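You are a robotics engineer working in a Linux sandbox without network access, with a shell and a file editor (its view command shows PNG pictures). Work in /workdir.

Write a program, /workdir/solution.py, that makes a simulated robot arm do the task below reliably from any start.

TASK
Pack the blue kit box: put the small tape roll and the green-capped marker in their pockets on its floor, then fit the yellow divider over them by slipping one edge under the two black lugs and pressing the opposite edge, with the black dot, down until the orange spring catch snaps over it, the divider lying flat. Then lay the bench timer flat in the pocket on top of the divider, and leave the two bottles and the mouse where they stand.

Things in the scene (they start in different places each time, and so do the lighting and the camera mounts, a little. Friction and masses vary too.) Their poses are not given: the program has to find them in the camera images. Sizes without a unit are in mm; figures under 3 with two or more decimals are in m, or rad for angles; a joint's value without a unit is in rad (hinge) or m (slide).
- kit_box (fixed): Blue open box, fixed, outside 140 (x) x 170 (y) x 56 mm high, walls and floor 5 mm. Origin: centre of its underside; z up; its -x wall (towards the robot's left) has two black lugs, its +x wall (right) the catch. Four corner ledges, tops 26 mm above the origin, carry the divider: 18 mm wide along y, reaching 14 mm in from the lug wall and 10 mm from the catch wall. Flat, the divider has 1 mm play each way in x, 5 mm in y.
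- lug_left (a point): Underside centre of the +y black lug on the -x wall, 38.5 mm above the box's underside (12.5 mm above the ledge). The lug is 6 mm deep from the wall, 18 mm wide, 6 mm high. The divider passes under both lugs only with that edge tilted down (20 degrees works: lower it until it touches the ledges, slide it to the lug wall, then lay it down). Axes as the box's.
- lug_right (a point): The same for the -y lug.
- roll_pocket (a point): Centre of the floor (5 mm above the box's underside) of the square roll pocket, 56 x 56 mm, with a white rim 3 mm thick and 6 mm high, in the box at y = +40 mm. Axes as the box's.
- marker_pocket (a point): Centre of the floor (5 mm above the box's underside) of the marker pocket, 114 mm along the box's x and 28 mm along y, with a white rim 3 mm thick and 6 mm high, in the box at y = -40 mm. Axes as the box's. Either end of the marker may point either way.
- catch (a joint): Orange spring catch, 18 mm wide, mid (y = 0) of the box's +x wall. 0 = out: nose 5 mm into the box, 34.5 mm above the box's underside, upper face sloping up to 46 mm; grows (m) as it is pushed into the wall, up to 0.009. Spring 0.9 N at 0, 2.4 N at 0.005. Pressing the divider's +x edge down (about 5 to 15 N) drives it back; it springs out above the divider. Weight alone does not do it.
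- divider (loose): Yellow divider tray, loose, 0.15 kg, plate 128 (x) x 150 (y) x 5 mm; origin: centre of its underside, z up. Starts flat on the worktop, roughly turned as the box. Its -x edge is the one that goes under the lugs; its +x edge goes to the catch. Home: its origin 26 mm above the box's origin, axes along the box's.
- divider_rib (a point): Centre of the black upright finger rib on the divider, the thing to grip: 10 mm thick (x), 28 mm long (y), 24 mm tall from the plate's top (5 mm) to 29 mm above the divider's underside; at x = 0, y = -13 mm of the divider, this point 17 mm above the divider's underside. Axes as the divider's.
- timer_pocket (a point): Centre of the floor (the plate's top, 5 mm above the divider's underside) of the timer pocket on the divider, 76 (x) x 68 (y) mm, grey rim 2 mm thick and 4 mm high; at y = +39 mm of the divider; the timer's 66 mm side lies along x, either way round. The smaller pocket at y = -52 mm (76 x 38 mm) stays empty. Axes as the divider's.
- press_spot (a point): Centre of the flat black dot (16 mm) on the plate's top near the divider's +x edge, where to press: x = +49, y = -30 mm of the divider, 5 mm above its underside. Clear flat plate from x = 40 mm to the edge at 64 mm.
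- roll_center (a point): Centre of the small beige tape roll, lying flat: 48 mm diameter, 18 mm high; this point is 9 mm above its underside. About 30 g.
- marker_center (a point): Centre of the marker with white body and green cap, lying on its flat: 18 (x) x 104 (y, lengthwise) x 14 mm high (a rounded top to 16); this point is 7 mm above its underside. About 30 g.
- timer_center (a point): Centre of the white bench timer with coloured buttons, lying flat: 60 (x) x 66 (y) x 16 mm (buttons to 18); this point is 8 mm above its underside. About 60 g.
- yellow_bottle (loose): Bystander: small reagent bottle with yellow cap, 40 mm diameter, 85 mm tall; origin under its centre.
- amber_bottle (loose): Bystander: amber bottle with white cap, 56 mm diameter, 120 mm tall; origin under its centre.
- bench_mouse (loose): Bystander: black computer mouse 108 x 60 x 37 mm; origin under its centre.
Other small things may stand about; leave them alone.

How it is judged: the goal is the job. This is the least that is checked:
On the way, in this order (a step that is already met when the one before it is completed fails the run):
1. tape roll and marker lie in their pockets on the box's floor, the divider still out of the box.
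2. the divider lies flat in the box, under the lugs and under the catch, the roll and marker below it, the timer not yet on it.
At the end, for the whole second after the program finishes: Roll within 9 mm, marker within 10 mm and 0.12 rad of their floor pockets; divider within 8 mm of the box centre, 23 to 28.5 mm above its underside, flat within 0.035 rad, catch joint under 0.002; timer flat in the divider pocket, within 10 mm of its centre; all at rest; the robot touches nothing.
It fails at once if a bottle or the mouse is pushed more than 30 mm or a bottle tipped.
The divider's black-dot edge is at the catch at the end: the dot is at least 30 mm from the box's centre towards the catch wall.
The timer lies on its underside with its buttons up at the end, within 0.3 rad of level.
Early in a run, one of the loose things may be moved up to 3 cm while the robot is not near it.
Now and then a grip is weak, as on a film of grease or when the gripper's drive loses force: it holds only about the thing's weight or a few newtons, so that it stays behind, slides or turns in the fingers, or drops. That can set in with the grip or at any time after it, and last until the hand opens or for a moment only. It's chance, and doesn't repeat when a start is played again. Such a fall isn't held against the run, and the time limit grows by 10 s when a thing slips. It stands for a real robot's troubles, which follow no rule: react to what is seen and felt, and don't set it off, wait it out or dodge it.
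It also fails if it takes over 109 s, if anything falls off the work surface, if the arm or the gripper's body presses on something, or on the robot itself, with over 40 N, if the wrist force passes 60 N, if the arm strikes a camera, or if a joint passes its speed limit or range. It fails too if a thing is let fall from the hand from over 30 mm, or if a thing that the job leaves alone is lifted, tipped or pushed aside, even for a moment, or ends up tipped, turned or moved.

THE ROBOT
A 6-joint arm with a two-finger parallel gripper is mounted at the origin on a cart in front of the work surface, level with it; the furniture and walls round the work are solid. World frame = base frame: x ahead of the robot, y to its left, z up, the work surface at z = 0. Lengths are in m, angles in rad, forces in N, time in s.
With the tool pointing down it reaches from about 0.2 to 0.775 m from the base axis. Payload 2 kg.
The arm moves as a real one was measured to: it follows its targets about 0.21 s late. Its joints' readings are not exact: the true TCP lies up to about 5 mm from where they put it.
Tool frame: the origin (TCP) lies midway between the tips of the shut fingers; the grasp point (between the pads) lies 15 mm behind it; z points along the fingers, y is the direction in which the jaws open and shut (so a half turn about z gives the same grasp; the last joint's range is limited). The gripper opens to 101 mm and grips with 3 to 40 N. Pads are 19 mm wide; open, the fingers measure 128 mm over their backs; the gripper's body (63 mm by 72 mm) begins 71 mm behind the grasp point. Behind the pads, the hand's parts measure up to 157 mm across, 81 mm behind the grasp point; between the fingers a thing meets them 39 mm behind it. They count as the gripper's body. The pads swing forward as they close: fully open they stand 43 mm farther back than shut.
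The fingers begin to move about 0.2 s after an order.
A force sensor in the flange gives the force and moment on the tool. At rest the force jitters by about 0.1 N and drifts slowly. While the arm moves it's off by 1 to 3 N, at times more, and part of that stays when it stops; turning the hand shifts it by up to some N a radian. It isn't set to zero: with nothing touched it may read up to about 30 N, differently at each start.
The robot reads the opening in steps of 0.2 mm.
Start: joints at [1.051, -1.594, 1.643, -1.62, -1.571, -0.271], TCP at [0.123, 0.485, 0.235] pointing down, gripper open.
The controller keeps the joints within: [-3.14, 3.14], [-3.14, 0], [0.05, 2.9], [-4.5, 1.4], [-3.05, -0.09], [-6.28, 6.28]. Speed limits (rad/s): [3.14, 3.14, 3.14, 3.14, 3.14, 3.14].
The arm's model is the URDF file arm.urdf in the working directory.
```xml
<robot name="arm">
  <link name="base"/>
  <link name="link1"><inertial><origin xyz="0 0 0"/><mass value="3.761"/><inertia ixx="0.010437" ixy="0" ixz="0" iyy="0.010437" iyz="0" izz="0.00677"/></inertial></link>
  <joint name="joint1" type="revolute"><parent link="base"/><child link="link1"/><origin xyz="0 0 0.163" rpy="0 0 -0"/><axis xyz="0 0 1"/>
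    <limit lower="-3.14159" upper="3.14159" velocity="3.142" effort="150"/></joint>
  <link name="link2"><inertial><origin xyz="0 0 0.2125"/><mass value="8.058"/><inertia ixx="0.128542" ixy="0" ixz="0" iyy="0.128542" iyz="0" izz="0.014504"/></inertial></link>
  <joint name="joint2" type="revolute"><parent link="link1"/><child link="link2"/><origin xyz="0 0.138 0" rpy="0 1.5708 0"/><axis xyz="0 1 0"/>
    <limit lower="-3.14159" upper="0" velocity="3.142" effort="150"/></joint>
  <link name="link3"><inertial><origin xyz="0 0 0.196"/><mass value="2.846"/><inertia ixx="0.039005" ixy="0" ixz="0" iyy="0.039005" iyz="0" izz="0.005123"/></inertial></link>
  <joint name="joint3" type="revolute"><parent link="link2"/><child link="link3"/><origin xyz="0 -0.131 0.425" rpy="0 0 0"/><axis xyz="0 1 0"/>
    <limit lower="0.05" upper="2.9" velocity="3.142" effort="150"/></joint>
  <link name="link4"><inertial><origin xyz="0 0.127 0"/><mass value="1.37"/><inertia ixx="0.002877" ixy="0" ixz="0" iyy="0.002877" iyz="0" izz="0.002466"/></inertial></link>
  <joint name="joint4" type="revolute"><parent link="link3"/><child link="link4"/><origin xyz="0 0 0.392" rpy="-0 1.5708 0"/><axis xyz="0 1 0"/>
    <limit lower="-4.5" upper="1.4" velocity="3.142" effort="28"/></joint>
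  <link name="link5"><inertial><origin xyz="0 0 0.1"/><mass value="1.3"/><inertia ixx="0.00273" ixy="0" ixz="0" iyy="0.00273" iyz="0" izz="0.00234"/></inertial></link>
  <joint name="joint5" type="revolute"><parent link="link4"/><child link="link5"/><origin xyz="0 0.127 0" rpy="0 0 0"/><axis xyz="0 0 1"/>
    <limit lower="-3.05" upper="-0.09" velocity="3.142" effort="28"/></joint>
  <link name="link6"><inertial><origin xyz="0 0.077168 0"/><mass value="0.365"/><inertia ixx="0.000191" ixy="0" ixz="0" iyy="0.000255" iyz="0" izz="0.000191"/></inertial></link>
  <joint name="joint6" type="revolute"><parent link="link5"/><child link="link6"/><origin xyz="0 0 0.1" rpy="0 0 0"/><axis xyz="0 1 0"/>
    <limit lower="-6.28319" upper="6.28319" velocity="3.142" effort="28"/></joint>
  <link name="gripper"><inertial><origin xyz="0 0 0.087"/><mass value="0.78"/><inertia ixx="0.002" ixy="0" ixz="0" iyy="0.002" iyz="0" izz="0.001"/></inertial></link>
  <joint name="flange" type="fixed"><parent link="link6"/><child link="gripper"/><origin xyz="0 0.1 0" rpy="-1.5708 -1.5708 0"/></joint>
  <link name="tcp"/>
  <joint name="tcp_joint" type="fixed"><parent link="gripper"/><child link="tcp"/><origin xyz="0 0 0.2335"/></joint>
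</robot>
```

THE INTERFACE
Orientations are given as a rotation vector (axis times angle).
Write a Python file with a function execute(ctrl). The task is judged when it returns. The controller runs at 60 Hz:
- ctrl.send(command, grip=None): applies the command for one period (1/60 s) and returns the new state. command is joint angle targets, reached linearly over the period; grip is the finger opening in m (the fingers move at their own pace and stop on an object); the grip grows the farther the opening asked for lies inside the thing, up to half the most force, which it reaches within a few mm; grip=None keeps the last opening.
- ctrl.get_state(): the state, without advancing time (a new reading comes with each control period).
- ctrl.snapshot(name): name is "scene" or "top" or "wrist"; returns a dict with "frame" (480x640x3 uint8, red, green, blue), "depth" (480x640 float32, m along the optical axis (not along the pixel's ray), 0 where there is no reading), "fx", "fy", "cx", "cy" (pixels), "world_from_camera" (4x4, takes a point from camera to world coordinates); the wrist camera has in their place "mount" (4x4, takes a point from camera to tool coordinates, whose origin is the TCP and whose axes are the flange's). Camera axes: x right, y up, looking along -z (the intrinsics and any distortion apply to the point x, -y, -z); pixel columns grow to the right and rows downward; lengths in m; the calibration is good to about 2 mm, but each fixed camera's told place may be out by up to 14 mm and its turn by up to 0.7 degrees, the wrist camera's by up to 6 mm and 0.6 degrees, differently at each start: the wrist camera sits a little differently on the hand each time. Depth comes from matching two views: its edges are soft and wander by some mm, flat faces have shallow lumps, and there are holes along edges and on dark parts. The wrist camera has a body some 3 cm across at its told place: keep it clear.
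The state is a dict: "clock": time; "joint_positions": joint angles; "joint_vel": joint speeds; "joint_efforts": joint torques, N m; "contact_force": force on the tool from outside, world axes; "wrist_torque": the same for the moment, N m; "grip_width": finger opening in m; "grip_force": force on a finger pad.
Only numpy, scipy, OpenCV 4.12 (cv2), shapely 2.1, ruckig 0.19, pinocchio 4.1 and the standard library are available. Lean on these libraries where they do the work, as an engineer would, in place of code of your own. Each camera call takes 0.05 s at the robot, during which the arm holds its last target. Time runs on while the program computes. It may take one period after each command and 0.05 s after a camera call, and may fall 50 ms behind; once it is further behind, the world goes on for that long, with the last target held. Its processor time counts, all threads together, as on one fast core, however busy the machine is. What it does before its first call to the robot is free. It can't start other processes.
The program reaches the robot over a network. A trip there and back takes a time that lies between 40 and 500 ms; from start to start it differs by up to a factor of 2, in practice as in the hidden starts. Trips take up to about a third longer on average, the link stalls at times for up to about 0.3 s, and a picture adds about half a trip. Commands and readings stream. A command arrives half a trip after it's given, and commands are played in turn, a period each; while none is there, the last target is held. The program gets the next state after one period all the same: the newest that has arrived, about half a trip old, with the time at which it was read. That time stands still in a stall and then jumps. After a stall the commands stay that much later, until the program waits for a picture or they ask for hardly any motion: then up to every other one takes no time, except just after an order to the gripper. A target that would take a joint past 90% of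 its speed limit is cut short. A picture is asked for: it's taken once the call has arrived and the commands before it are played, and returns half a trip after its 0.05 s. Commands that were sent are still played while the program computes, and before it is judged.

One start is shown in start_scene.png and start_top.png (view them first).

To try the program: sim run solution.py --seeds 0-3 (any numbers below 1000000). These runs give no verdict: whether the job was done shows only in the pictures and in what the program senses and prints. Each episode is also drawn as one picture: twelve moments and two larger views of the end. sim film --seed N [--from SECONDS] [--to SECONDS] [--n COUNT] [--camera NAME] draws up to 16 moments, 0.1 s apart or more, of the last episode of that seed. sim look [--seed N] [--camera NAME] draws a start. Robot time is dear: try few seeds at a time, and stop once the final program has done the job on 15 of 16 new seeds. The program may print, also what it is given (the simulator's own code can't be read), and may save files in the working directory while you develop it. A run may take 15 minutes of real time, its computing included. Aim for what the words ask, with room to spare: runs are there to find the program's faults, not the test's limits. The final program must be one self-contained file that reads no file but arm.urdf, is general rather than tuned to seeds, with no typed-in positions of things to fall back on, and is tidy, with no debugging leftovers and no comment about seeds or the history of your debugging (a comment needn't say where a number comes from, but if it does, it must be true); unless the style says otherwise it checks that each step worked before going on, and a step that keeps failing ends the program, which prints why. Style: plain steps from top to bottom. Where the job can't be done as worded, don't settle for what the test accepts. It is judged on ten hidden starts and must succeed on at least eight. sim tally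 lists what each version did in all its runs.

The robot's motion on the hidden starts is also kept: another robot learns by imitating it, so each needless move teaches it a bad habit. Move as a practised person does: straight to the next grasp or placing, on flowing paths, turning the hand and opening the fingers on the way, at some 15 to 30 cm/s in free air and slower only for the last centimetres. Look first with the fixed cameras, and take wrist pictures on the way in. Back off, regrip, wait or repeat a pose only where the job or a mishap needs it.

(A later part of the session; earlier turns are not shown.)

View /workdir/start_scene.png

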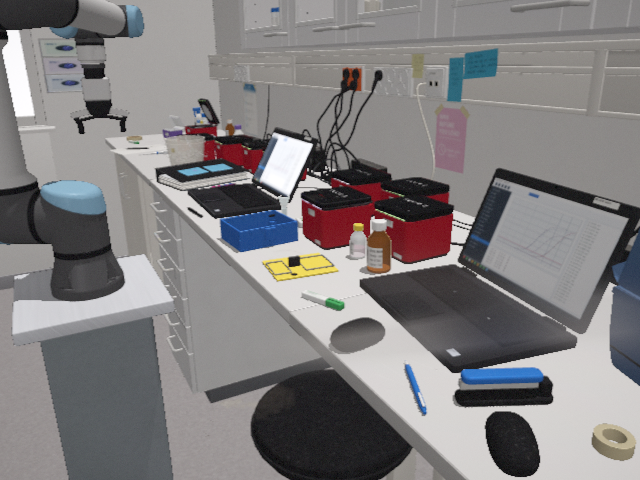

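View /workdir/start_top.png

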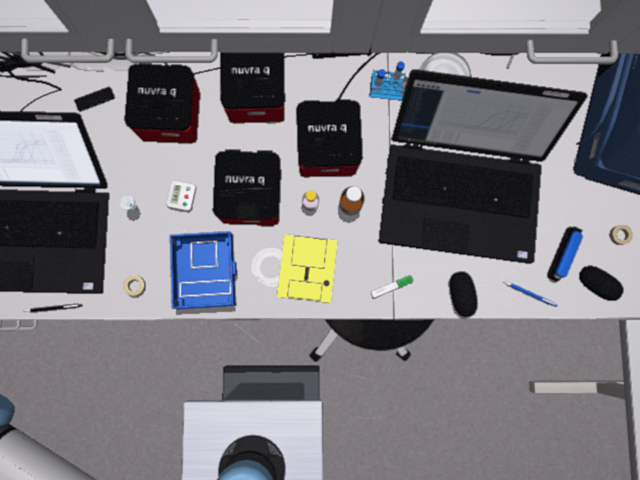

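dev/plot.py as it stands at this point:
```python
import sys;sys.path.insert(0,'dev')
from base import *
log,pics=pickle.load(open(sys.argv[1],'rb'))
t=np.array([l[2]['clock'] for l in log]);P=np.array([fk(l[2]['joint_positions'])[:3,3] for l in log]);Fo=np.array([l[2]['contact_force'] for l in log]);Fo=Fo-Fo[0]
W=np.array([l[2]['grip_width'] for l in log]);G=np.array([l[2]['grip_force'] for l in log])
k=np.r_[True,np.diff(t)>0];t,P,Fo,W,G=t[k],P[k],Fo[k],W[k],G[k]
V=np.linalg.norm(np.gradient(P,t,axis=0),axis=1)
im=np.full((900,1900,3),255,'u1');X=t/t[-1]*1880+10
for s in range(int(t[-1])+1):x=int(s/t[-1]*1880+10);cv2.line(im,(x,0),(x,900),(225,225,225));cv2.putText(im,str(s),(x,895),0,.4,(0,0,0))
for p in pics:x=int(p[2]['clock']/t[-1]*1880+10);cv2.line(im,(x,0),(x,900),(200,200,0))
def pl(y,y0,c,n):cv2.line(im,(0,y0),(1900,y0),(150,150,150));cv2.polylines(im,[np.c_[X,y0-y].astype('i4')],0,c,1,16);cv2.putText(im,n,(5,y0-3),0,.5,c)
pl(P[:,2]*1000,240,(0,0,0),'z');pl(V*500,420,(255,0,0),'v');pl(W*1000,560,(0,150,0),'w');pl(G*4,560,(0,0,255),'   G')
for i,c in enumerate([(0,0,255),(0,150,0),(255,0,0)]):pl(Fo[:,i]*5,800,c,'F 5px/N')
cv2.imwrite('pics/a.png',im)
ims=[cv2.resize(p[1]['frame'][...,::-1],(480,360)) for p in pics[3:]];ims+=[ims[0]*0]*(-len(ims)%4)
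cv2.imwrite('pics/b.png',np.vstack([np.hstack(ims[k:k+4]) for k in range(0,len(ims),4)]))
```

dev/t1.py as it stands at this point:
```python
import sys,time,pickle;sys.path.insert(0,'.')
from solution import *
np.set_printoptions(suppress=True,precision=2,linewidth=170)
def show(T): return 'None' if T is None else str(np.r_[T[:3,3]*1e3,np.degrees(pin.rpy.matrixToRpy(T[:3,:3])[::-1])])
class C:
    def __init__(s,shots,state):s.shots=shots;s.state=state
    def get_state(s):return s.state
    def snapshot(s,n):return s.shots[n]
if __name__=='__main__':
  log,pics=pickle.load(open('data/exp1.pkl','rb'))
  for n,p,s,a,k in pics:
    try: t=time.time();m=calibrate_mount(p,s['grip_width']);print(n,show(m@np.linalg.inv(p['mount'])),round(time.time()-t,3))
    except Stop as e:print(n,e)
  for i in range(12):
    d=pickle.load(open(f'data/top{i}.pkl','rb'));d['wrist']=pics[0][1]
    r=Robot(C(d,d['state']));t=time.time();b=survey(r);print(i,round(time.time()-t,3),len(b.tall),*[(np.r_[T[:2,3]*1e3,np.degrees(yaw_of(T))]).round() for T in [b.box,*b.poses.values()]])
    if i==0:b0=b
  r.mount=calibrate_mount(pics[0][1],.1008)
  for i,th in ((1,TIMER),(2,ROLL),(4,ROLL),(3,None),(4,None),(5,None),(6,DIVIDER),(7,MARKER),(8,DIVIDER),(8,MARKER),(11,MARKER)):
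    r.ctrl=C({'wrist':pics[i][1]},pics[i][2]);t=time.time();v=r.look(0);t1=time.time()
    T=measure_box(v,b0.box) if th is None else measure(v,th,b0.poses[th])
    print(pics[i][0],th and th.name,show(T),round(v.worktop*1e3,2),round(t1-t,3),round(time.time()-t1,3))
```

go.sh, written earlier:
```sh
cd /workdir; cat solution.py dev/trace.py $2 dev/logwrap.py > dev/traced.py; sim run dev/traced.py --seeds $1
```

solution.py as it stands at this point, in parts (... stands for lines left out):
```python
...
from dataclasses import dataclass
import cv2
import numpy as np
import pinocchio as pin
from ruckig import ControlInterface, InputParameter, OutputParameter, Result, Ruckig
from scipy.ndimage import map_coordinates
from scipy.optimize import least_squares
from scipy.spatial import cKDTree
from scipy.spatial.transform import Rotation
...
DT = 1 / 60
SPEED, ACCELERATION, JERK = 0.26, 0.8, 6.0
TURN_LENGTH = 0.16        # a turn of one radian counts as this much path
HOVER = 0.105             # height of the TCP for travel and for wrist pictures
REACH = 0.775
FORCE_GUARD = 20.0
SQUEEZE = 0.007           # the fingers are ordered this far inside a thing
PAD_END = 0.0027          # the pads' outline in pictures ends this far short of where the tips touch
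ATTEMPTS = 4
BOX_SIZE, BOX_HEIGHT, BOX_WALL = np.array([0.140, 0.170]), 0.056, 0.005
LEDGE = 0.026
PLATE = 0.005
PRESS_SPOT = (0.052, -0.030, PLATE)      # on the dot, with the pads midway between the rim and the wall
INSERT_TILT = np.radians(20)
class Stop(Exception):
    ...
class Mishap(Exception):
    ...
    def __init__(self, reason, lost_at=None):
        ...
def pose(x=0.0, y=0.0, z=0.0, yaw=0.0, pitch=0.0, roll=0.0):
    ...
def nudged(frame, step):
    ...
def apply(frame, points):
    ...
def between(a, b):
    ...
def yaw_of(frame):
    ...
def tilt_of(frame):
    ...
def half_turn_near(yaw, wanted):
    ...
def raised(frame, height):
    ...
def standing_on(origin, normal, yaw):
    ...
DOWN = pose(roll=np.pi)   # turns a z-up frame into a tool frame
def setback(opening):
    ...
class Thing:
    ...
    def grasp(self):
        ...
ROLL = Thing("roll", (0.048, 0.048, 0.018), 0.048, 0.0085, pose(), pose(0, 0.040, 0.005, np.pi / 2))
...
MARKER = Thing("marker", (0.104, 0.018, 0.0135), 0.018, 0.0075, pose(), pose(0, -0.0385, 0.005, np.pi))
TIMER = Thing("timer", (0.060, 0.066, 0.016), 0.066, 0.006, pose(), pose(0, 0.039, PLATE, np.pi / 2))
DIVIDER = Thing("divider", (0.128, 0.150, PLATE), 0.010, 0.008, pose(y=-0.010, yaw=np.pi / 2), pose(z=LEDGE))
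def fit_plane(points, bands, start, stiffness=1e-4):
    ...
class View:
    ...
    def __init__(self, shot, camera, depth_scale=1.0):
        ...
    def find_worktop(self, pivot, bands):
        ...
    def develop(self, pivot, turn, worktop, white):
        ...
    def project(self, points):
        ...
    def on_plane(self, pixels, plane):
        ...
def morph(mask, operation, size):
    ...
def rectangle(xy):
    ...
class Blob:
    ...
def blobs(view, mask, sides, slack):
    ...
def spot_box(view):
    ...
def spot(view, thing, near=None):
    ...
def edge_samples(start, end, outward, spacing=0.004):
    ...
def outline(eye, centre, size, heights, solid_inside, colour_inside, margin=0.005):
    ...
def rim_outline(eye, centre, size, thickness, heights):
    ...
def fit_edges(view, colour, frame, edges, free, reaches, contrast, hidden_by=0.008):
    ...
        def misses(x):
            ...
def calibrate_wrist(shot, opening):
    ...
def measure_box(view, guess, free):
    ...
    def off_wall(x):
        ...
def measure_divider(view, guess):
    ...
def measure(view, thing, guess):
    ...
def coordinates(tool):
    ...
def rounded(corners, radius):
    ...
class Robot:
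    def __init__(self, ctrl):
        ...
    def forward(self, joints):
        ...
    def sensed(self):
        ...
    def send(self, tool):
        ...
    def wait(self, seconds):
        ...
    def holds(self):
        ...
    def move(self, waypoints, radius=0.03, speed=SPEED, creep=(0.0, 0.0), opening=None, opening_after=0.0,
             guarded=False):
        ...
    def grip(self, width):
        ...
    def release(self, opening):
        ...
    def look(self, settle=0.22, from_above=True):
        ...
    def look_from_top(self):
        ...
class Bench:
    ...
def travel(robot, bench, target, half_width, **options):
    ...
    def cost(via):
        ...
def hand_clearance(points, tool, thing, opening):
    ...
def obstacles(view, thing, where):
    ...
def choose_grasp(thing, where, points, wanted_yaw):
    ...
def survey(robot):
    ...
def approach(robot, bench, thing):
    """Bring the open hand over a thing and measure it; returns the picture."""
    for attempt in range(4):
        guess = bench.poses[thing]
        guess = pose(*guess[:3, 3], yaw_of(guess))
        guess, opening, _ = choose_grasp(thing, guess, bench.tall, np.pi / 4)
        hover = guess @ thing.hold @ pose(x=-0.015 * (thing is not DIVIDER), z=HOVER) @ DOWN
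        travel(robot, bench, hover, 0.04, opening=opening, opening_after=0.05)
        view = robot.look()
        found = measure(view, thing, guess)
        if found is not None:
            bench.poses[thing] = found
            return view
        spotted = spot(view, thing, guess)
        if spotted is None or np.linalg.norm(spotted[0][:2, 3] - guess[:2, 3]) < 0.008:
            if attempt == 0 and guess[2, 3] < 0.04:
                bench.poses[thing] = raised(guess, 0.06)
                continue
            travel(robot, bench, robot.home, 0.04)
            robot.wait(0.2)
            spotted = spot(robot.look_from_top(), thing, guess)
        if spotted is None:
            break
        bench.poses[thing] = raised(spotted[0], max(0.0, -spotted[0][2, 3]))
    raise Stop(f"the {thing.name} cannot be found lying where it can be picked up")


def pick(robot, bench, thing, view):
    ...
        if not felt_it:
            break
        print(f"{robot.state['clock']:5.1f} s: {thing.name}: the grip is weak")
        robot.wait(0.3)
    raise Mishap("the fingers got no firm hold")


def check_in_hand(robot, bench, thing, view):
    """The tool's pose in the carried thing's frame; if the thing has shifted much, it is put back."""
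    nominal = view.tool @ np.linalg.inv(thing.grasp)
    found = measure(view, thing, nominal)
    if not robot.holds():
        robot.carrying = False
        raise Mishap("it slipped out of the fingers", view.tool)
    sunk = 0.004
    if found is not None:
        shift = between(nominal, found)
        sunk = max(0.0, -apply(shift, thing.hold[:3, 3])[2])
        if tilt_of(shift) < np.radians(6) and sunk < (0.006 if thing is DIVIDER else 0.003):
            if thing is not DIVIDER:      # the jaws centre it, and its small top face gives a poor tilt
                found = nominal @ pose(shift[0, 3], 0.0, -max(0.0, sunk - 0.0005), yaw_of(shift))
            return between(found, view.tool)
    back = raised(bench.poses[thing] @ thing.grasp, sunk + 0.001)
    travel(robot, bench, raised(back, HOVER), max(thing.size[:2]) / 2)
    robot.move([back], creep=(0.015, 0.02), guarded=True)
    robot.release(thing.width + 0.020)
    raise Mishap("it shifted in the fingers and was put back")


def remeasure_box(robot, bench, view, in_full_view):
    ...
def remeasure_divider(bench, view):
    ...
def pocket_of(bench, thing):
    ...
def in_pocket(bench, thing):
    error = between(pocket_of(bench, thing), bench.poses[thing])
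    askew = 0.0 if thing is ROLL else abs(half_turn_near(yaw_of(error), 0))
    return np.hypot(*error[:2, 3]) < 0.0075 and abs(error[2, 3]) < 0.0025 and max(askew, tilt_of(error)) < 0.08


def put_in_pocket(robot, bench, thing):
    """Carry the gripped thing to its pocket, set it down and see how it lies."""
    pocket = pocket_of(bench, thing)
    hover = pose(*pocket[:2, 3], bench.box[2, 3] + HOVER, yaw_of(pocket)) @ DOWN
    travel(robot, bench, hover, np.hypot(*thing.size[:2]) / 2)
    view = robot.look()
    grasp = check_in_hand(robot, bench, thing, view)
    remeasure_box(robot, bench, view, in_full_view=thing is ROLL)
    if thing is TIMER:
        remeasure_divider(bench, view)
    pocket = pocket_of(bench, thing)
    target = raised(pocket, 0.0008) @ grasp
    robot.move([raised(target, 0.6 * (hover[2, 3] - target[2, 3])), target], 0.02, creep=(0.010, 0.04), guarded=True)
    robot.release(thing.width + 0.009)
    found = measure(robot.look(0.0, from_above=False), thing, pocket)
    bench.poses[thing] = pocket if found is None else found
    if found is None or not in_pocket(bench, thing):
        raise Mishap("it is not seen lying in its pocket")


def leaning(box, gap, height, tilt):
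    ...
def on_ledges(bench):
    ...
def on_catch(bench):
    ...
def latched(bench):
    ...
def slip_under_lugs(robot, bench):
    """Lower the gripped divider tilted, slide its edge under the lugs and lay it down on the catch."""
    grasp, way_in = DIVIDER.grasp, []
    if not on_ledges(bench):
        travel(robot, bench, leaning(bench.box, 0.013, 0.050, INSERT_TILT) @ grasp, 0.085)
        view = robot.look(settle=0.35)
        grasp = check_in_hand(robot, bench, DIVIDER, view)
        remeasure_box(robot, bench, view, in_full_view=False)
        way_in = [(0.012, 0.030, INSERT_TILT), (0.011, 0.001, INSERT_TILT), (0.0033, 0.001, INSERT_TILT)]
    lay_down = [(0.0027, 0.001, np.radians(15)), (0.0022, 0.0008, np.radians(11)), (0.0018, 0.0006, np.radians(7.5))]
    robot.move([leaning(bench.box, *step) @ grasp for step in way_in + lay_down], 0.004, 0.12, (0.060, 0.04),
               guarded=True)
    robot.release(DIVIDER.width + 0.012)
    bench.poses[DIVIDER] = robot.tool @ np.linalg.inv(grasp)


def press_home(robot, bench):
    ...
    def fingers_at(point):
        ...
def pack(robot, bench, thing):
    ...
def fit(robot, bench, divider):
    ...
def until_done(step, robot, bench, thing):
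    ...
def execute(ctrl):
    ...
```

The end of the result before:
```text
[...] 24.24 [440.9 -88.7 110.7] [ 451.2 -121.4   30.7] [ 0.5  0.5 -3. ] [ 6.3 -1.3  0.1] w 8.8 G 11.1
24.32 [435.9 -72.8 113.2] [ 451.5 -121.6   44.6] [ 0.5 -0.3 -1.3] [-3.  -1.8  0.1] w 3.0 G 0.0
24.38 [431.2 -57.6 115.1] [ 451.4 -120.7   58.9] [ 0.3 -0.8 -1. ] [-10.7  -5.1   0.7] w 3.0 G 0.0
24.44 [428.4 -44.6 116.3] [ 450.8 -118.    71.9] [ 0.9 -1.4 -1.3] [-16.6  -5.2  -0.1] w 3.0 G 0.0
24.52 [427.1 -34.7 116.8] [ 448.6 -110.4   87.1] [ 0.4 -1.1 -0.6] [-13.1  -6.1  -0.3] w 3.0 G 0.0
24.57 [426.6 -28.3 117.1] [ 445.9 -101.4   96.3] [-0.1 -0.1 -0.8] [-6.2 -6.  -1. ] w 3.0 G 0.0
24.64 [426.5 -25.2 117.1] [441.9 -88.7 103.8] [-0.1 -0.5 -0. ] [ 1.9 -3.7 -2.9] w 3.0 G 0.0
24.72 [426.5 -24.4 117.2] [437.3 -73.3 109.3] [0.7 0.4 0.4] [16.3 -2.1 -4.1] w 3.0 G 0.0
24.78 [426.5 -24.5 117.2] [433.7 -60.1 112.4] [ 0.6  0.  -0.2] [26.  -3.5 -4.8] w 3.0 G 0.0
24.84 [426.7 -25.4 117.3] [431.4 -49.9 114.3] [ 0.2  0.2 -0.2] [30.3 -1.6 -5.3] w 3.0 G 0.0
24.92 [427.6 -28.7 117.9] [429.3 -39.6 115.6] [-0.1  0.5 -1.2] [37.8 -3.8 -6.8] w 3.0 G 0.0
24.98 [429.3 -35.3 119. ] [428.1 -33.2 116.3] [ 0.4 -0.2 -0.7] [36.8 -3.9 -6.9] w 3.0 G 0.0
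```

```bash
cd /workdir; python3 - <<'E'
exec(open('dev/ed.py').read())
rep("travel(robot, bench, hover, 0.04, opening=opening","travel(robot, bench, hover, opening / 2 + 0.014, opening=opening")
rep('''    return np.hypot(*error[:2, 3]) < 0.0075 and abs(error[2, 3]) < 0.0025 and max(askew, tilt_of(error)) < 0.08
''','''    proud = 0.0045 if thing is MARKER else 0.0025      # a marker that has fallen may lie on its side
    return np.abs(error[:2, 3]).max() < 0.006 and abs(error[2, 3]) < proud and max(askew, tilt_of(error)) < 0.09
''')
rep('''def check_in_hand(''','''def lift_out(robot, bench):
    """A thing that was picked up in or on the box goes straight up before it goes anywhere else."""
    if (np.abs(between(bench.box, robot.tool)[:2, 3]) < BOX_SIZE / 2 + 0.03).all():
        clear = raised(robot.tool, max(0.03, HOVER + 0.01 - robot.tool[2, 3]))
        if not robot.move([clear], speed=0.08, guarded=True):
            robot.release(robot.state["grip_width"] + 0.010)
            raise Mishap("it is caught in the box")


def check_in_hand(''')
rep('''    travel(robot, bench, hover, np.hypot(*thing''','''    lift_out(robot, bench)
    travel(robot, bench, hover, np.hypot(*thing''')
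rep('''        travel(robot, bench, leaning(''','''        lift_out(robot, bench)
        travel(robot, bench, leaning(''')
save()
E
bash dev/go.sh 5-10 > data/o.txt; grep -vE "^        (roll|marker|timer|divider|box|scale)" data/o.txt; grep None data/o.txt
```

```text
seed 5: ran (55.16 s, 0.22 s of it while the program computed)
  peaks (forces smoothed over 0.04 s; joint_speed as a share of its limit): {'wrist_N': 9.13, 'joint_speed': 0.57}
  printed:
     11.5 s: roll: it shifted in the fingers and was put back
     15.3 s: roll: it slipped out of the fingers
     22.6 s: the roll is in its place
     30.3 s: the marker is in its place
     43.6 s: the divider is in its place
     53.0 s: the timer is in its place
    The kit box is packed.
    /workdir/data/run_40157.pkl
    force jumps [(4, 18), (14, 14), (18, 12), (26, 18), (34, 21), (48, 22)]
seed 6: ran (40.84 s, 0.28 s of it while the program computed)
  peaks (forces smoothed over 0.04 s; joint_speed as a share of its limit): {'wrist_N': 10.49, 'joint_speed': 0.58}
  printed:
      8.8 s: the roll is in its place
     18.2 s: the marker is in its place
     31.0 s: the divider is in its place
     38.6 s: the timer is in its place
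    The kit box is packed.
    /workdir/data/run_90772.pkl
    force jumps [(13, 19), (22, 25), (34, 14)]
seed 7: ran (46.57 s, 0.36 s of it while the program computed)
  peaks (forces smoothed over 0.04 s; joint_speed as a share of its limit): {'wrist_N': 8.73, 'joint_speed': 0.57}
  printed:
      9.1 s: the roll is in its place
     17.5 s: the marker is in its place
     30.7 s: the divider is in its place
     36.4 s: timer: it slipped out of the fingers
     44.3 s: the timer is in its place
    The kit box is packed.
    /workdir/data/run_48089.pkl
    force jumps [(4, 20), (35, 22)]
seed 8: ran (28.97 s, 0.06 s of it while the program computed)
  peaks (forces smoothed over 0.04 s; joint_speed as a share of its limit): {'wrist_N': 8.87, 'joint_speed': 0.24}
  printed:
     10.5 s: roll: it shifted in the fingers and was put back
     19.1 s: roll: it shifted in the fingers and was put back
     23.2 s: roll: it slipped out of the fingers
     27.4 s: roll: it slipped out of the fingers
    Stopped: the roll could not be put in its place in 4 attempts.
    /workdir/data/run_3182.pkl
    force jumps [(13, 20), (14, 19)]
seed 9: ran (41.23 s, 0.17 s of it while the program computed)
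  peaks (forces smoothed over 0.04 s; joint_speed as a share of its limit): {'wrist_N': 7.63, 'joint_speed': 0.57}
  printed:
      9.7 s: the roll is in its place
     17.2 s: the marker is in its place
     30.0 s: the divider is in its place
     39.0 s: the timer is in its place
    The kit box is packed.
    /workdir/data/run_89946.pkl
    force jumps [(13, 18), (21, 21)]
seed 10: ran (61.57 s, 0.36 s of it while the program computed)
  peaks (forces smoothed over 0.04 s; joint_speed as a share of its limit): {'wrist_N': 8.37, 'joint_speed': 0.57}
  printed:
      9.6 s: the roll is in its place
     21.5 s: marker: it shifted in the fingers and was put back
     29.2 s: the marker is in its place
     39.2 s: divider: it shifted in the fingers and was put back
     51.3 s: the divider is in its place
     59.3 s: the timer is in its place
    The kit box is packed.
    /workdir/data/run_57255.pkl
    force jumps [(14, 18), (54, 22), (55, 17)]
seed 5 drawn, picture: /workdir/pics/film_29_5.png
seed 6 drawn, picture: /workdir/pics/film_29_6.png
seed 7 drawn, picture: /workdir/pics/film_29_7.png
seed 8 drawn, picture: /workdir/pics/film_29_8.png
seed 9 drawn, picture: /workdir/pics/film_29_9.png
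seed 10 drawn, picture: /workdir/pics/film_29_10.png
6 run
        roll vs guess None in box None
        roll vs guess None in box None
```

```bash
cd /workdir; awk '/^seed 5:/,/22.6 s/' data/o.txt; awk '/^seed 8:/,/Stopped/' data/o.txt; awk '/^seed 10:/,/packed/' data/o.txt; python3 dev/plot.py data/run_3182.pkl
```

View /workdir/pics/a.png

View /workdir/pics/b.png

```text
seed 5: ran (55.16 s, 0.22 s of it while the program computed)
  peaks (forces smoothed over 0.04 s; joint_speed as a share of its limit): {'wrist_N': 9.13, 'joint_speed': 0.57}
  printed:
        scale 1.0052
        roll vs guess [-0.2  3.5  2.5  0.  -0.7  0.2] in box [-407.3  -55.1    2.5  138.5   -0.7    0.2]
        roll vs guess [ 0.5  1.6 -3.2  0.  -0.9  4.6] in box [ -3.4  40.1 100.4  90.2  -0.9   4.6]
     11.5 s: roll: it shifted in the fingers and was put back
        roll vs guess [-0.9  0.5  0.   0.  -0.2 -0.2] in box [-406.9  -56.1    2.8  138.5   -0.2   -0.2]
     15.3 s: roll: it slipped out of the fingers
        roll vs guess [ 1.1  0.5  2.7  0.  -0.6  0.2] in box [-408.   -55.8    2.7  138.5   -0.6    0.2]
        roll vs guess [ 0.8 -0.  -0.6  0.  -0.2  0. ] in box [ -1.3  40.5 103.   90.1  -0.2   0. ]
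        box [ 452.8 -121.9    2.2  -93.     0.     0. ] top 2.98 scale 1.0081
        roll vs guess [-0.9  0.2  0.2  0.  -0.1 -0.1] in box [-0.2 39.1  5.2 90.  -0.1 -0.1]
     22.6 s: the roll is in its place
seed 8: ran (28.97 s, 0.06 s of it while the program computed)
  peaks (forces smoothed over 0.04 s; joint_speed as a share of its limit): {'wrist_N': 8.87, 'joint_speed': 0.24}
  printed:
        scale 1.0100
        roll vs guess [19.3 -7.4  1.2  0.  -0.1  0.1] in box [-153.1  -20.1    1.2  131.3   -0.1    0.1]
        roll vs guess None in box None
     10.5 s: roll: it shifted in the fingers and was put back
        roll vs guess [1.8 1.2 1.3 0.  0.2 0.2] in box [-155.2  -19.5    2.8  131.3    0.2    0.2]
        roll vs guess None in box None
     19.1 s: roll: it shifted in the fingers and was put back
        roll vs guess [ 1.5 -0.8  0.6  0.  -0.  -0.1] in box [-155.6  -17.9    3.6  131.3   -0.    -0.1]
     23.2 s: roll: it slipped out of the fingers
        roll vs guess [2.  1.  1.9 0.  0.2 0.1] in box [-157.6  -17.2    1.9  131.3    0.2    0.1]
     27.4 s: roll: it slipped out of the fingers
    Stopped: the roll could not be put in its place in 4 attempts.
seed 10: ran (61.57 s, 0.36 s of it while the program computed)
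  peaks (forces smoothed over 0.04 s; joint_speed as a share of its limit): {'wrist_N': 8.37, 'joint_speed': 0.57}
  printed:
        scale 1.0049
        roll vs guess [ 9.6  5.6  1.7  0.  -0.   0.2] in box [-94.  168.2   1.7 140.   -0.    0.2]
        roll vs guess [-0.2  0.1  0.6 -0.   0.  -0.3] in box [ -0.9  40.4 104.5  90.3   0.1  -0.3]
        box [465.3 108.7   2.1 -95.2   0.    0. ] top 2.05 scale 1.0048
        roll vs guess [-0.1  0.6  0.3  0.  -0.1 -0. ] in box [-0.6 39.9  5.3 90.  -0.1 -0. ]
      9.6 s: the roll is in its place
        marker vs guess [ 4.4 -1.8  1.9 -0.7  1.4  0. ] in box [427.9  -6.4  -0.2 168.7   1.4   0. ]
        marker vs guess [ 1.4  0.1 -3.8 -0.1  2.6 -0. ] in box [  0.2 -38.5  95.  179.9   2.6  -0. ]
     21.5 s: marker: it shifted in the fingers and was put back
        marker vs guess [ 0.8  0.8  0.2 -0.2  1.6  0. ] in box [426.9  -7.1   0.5 168.5   1.6   0. ]
        marker vs guess [ 1.2  0.1 -1.  -0.2  1.7 -0. ] in box [  1.8 -38.3  97.9 179.7   1.7  -0. ]
        box [466.8 109.8   2.1 -94.5   0.    0. ] top 2.06 scale 1.0048
        marker vs guess [-1.3  0.3  0.1  0.1  1.4 -0. ] in box [   1.3  -38.8    5.1 -179.9    1.4    0. ]
     29.2 s: the marker is in its place
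        divider vs guess [-7.6  3.1  2.3 -0.1  0.  -0. ] in box [240.4  12.3   0.2   9.    0.   -0. ]
        divider vs guess [ -0.3  -5.3  -5.4   0.   -0.1 -14.1] in box [ 10.   -5.5  92.5   0.1 -20.1 -14.2]
     39.2 s: divider: it shifted in the fingers and was put back
        divider vs guess [-0.7 -0.6  1.  -0.   0.  -0.1] in box [239.8  11.7   1.2   9.    0.   -0.1]
        divider vs guess [-0.3  1.1 -1.1  0.  -0.2 -0.1] in box [  8.5   0.8  96.5   0.1 -20.2  -0.1]
        box [466.4 109.9   1.8 -94.9   0.    0. ] top 1.77 scale 1.0048
        box [466.7 107.8   2.3 -94.4   0.    0. ] top 2.26 scale 1.0048
        divider vs guess [ 0.7 -0.4 -3.6  0.3  3.2  0. ] in box [-0.6 -0.8 31.  -0.1 -4.3 -0. ]
        divider vs guess [-0.6  0.9 -4.7 -0.3  4.3  0. ] in box [-0.9  0.1 26.3 -0.5  0.   0. ]
     51.3 s: the divider is in its place
        timer vs guess [16.1 17.3  2.4  0.3  0.3 -0.1] in box [-186.   -74.9    0.1  176.6    0.3   -0.1]
        timer vs guess [ 0.6  0.   0.1 -0.1  0.5 -0.3] in box [ -1.2  39.3 112.6  89.8   0.5  -0.4]
        box [466.4 108.6   2.3 -95.    0.    0. ] top 2.31 scale 1.0048
        divider vs guess [-0.7 -1.   0.3 -0.1  0.1 -0.3] in box [-0.8 -0.5 26.5  0.1  0.1 -0.3]
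        timer vs guess [-0.6  0.3  0.2  0.4  0.1 -0.1] in box [-1.2 37.8 31.5 90.5  0.4  0. ]
     59.3 s: the timer is in its place
    The kit box is packed.
```

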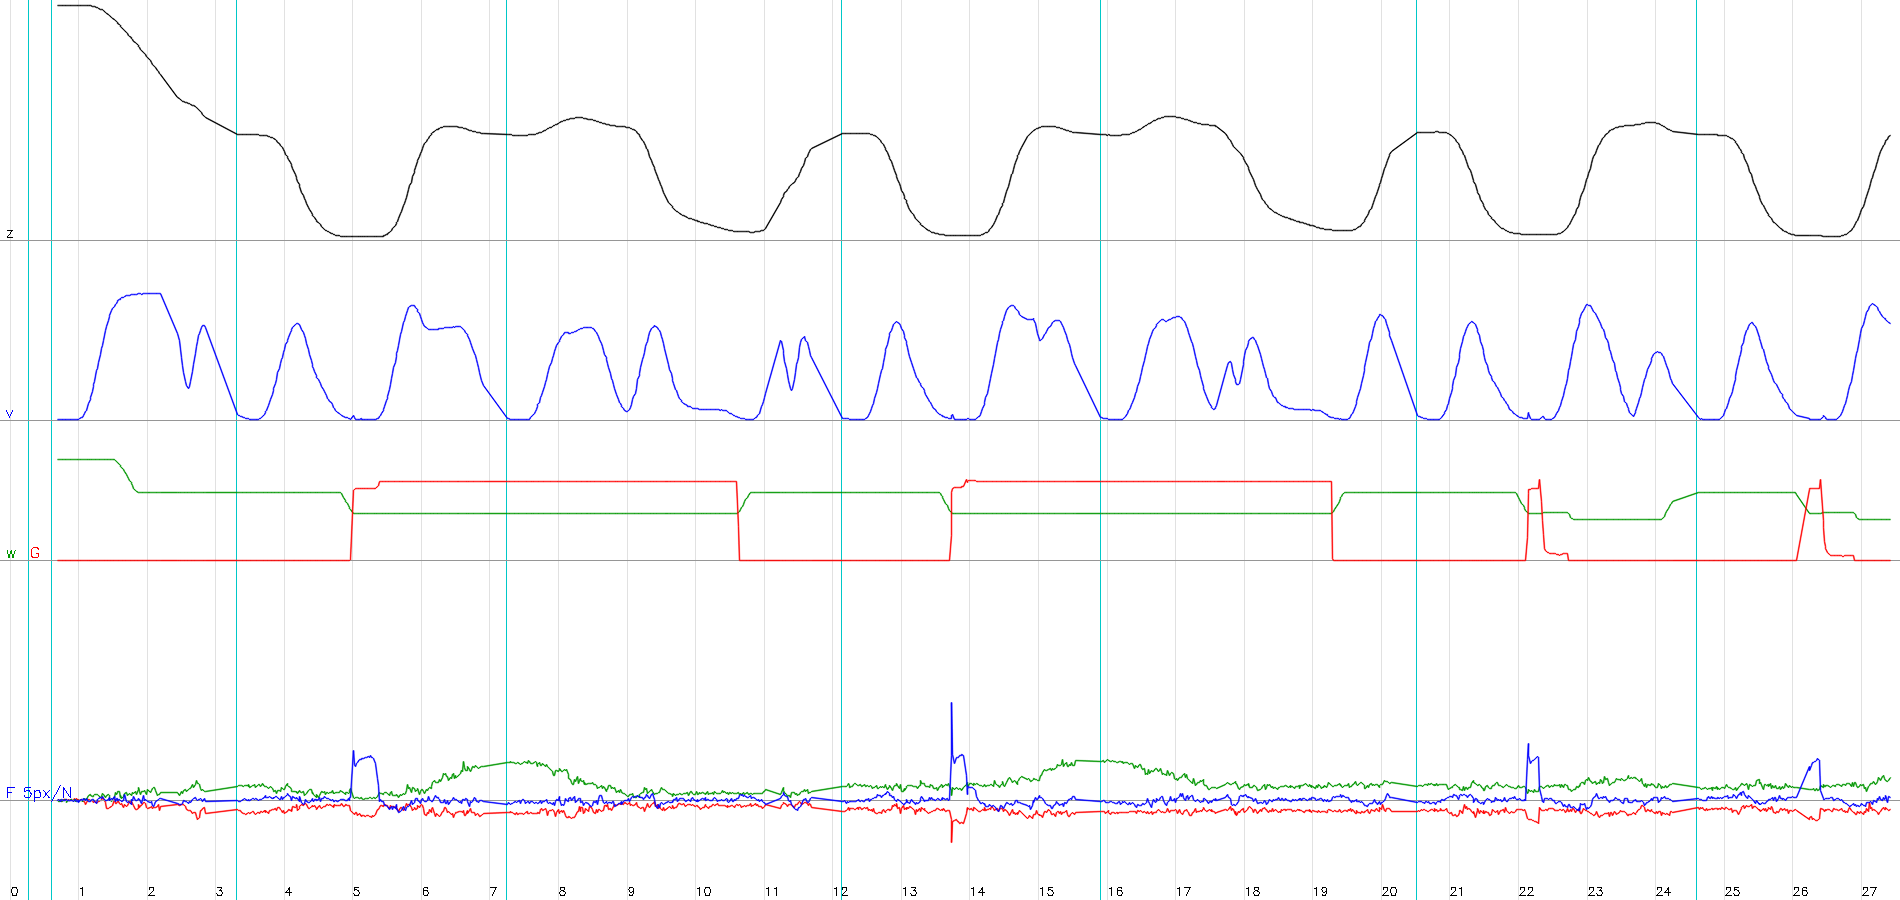

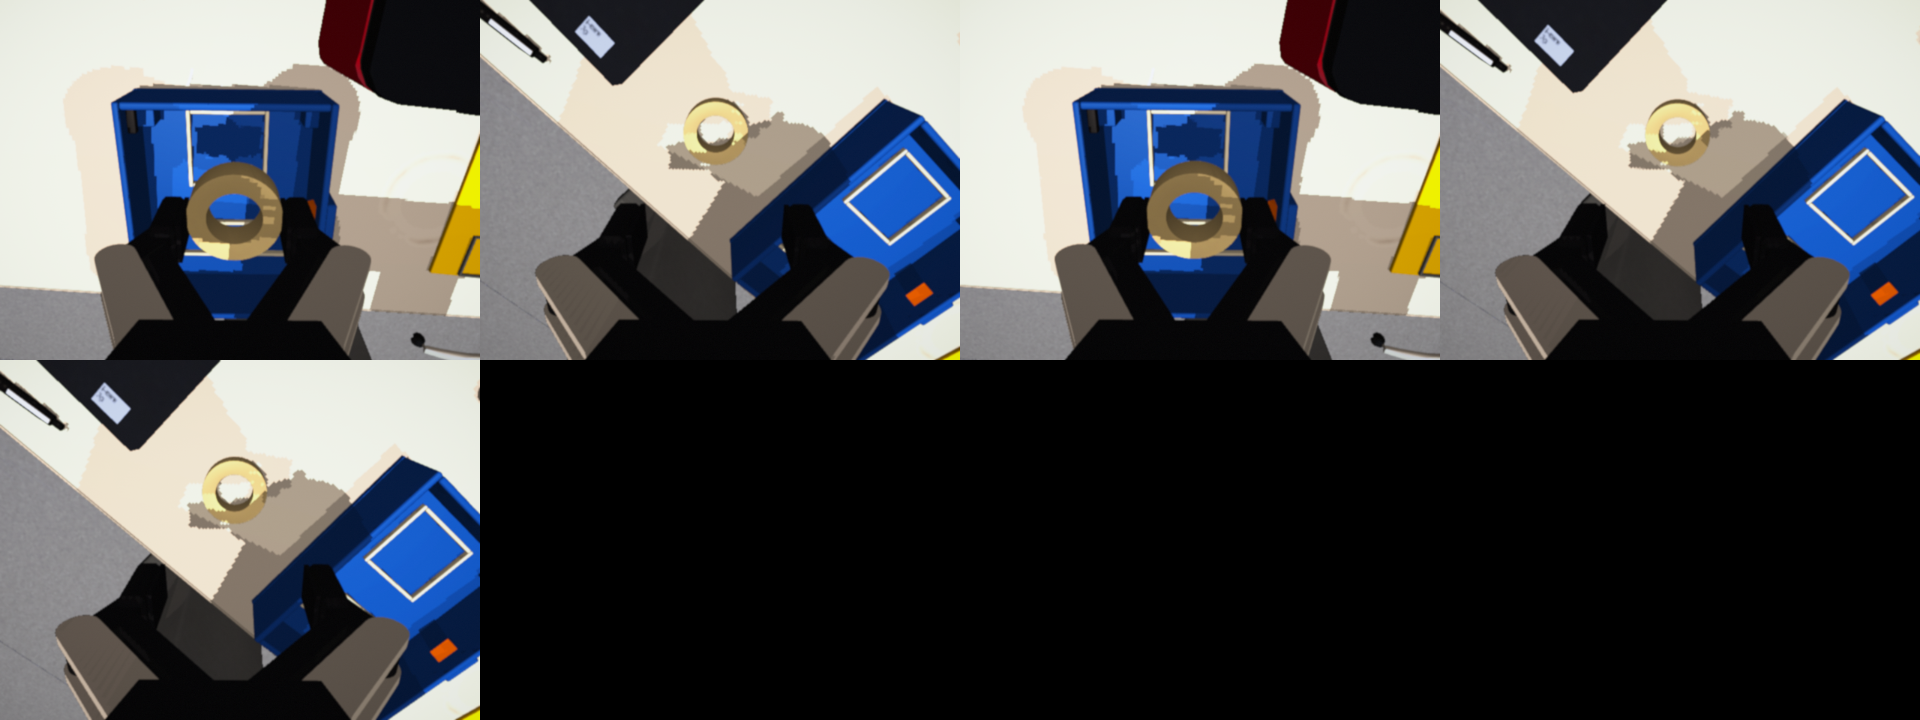

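```bash
cd /workdir; cat > dev/t8.py <<'E'
from t1 import *
for f,sc in (('3182',1.01),('40157',1.0081),('57255',1.0048),('201346',1.0113)):
    log,pics=pickle.load(open(f'data/run_{f}.pkl','rb'))
    r=Robot(C({'top':pics[0][1],'wrist':pics[1][1]},pics[0][2]));b=survey(r);print(f,pics[0][2]['clock'],pics[1][2]['clock'])
    for i,p in enumerate(pics[2:9]):
        q=log[p[4]-1][0];c0=log[p[4]-1][2]['clock'];c1=p[2]['clock'];cmd=r.forward(q)
        if cmd[2,3]<.09:continue
        res=(r.forward(p[2]['joint_positions'])-cmd)[:3,3]*1e3
        v=View(p[1],cmd@r.mount,sc);lv=v.find_worktop(cmd[:3,3],(.006,.003,.002,.002));v.develop(cmd[:3,3],*lv)
        print('  ',i,'dt %.3f'%(c1-c0),'res',res,'top@cmd %.2f'%(lv[1]*1e3),show(measure_box(v,b.box,[0,1,5])))
        if f=='3182':
            v.tool=cmd;z=v.points[...,2];loc=apply(np.linalg.inv(cmd),v.points)
            m=v.valid&(np.hypot(loc[...,0],loc[...,1])<.022)&(abs(loc[...,2]+.0166)<.003)
            if m.sum()>500:print('      roll y',np.percentile(v.yellow[m],[2,50,98]),'red',np.percentile(v.red[m],[2,50,98]))
            print('      table y',np.percentile(v.yellow[v.valid&(abs(z-lv[1])<.002)],[2,50,90,98]))
E
python3 dev/t8.py
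```

```text
3182 0.275 0.6083
   0 dt 0.450 res [-0.97  0.8   0.53] top@cmd 0.38 [459.9  131.78   0.38 -86.45   0.     0.  ]
      table y [-0.01 -0.    0.06  0.07]
   1 dt 0.333 res [-0.18  0.35  0.02] top@cmd 2.32 [456.99 134.66   2.32 -86.22   0.     0.  ]
      roll y [0.23 0.25 0.26] red [0.03 0.16 0.16]
      table y [-0.01 -0.    0.06  0.06]
   2 dt 0.442 res [ 0.28  0.26 -0.24] top@cmd 3.52 [452.79 133.1    3.52 -87.4    0.     0.  ]
      table y [-0.01 -0.    0.06  0.07]
   3 dt 0.367 res [-0.24  0.49  0.05] top@cmd 2.21 [457.32 134.01   2.21 -86.31   0.     0.  ]
      roll y [0.23 0.25 0.26] red [0.02 0.16 0.16]
      table y [-0.01 -0.    0.06  0.06]
   4 dt 0.367 res [ 0.58  0.51 -0.7 ] top@cmd 5.43 [455.03 133.07   5.43 -85.92   0.     0.  ]
      table y [-0.01 -0.    0.06  0.07]
   5 dt 0.358 res [ 0.19 -0.24  0.16] top@cmd 1.93 [457.34 136.37   1.93 -85.6    0.     0.  ]
      table y [-0.01 -0.    0.06  0.07]
40157 0.1583 0.3667
   0 dt 0.225 res [-0.44  0.32  0.22] top@cmd 1.58 None
   1 dt 0.217 res [-0.16  0.91  0.01] top@cmd 2.14 [ 452.92 -123.6     2.14  -93.21    0.      0.  ]
   2 dt 0.217 res [ 0.34  0.31 -0.41] top@cmd 3.19 None
   3 dt 0.308 res [ 0.2  -0.42  0.03] top@cmd 2.10 None
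   4 dt 0.233 res [-0.12  0.64  0.01] top@cmd 2.17 [ 453.05 -123.05    2.17  -93.16    0.      0.  ]
   6 dt 0.225 res [0.14 0.4  0.04] top@cmd 2.14 None
57255 0.2167 0.525
   0 dt 0.342 res [-1.04  0.67  0.27] top@cmd 1.48 [468.7  106.52   1.48 -95.13   0.     0.  ]
   1 dt 0.317 res [0.34 0.38 0.13] top@cmd 1.83 [464.69 108.15   1.83 -95.56   0.     0.  ]
   3 dt 0.317 res [0.11 0.49 0.02] top@cmd 2.30 None
   4 dt 0.325 res [-0.02 -0.8   0.02] top@cmd 2.10 [466.86 110.45   2.1  -94.56   0.     0.  ]
   5 dt 0.317 res [ 0.12  0.27 -0.34] top@cmd 3.62 None
   6 dt 0.333 res [-0.   -1.53  0.08] top@cmd 1.90 [466.81 112.85   1.9  -94.49   0.     0.  ]
201346 0.2417 0.5667
   0 dt 0.258 res [-0.87  0.53  0.22] top@cmd 2.33 [466.21 120.31   2.33 -95.89   0.     0.  ]
   1 dt 0.383 res [0.28 0.12 0.06] top@cmd 2.03 [464.3  119.3    2.03 -96.16   0.     0.  ]
   3 dt 0.333 res [0.09 0.44 0.01] top@cmd 2.27 None
   4 dt 0.333 res [-0.02 -0.51  0.01] top@cmd 2.17 [466.79 119.97   2.17 -95.64   0.     0.  ]
   6 dt 0.342 res [-0.02  0.33  0.02] top@cmd 2.16 [468.45 118.47   2.16 -96.32   0.     0.  ]
```

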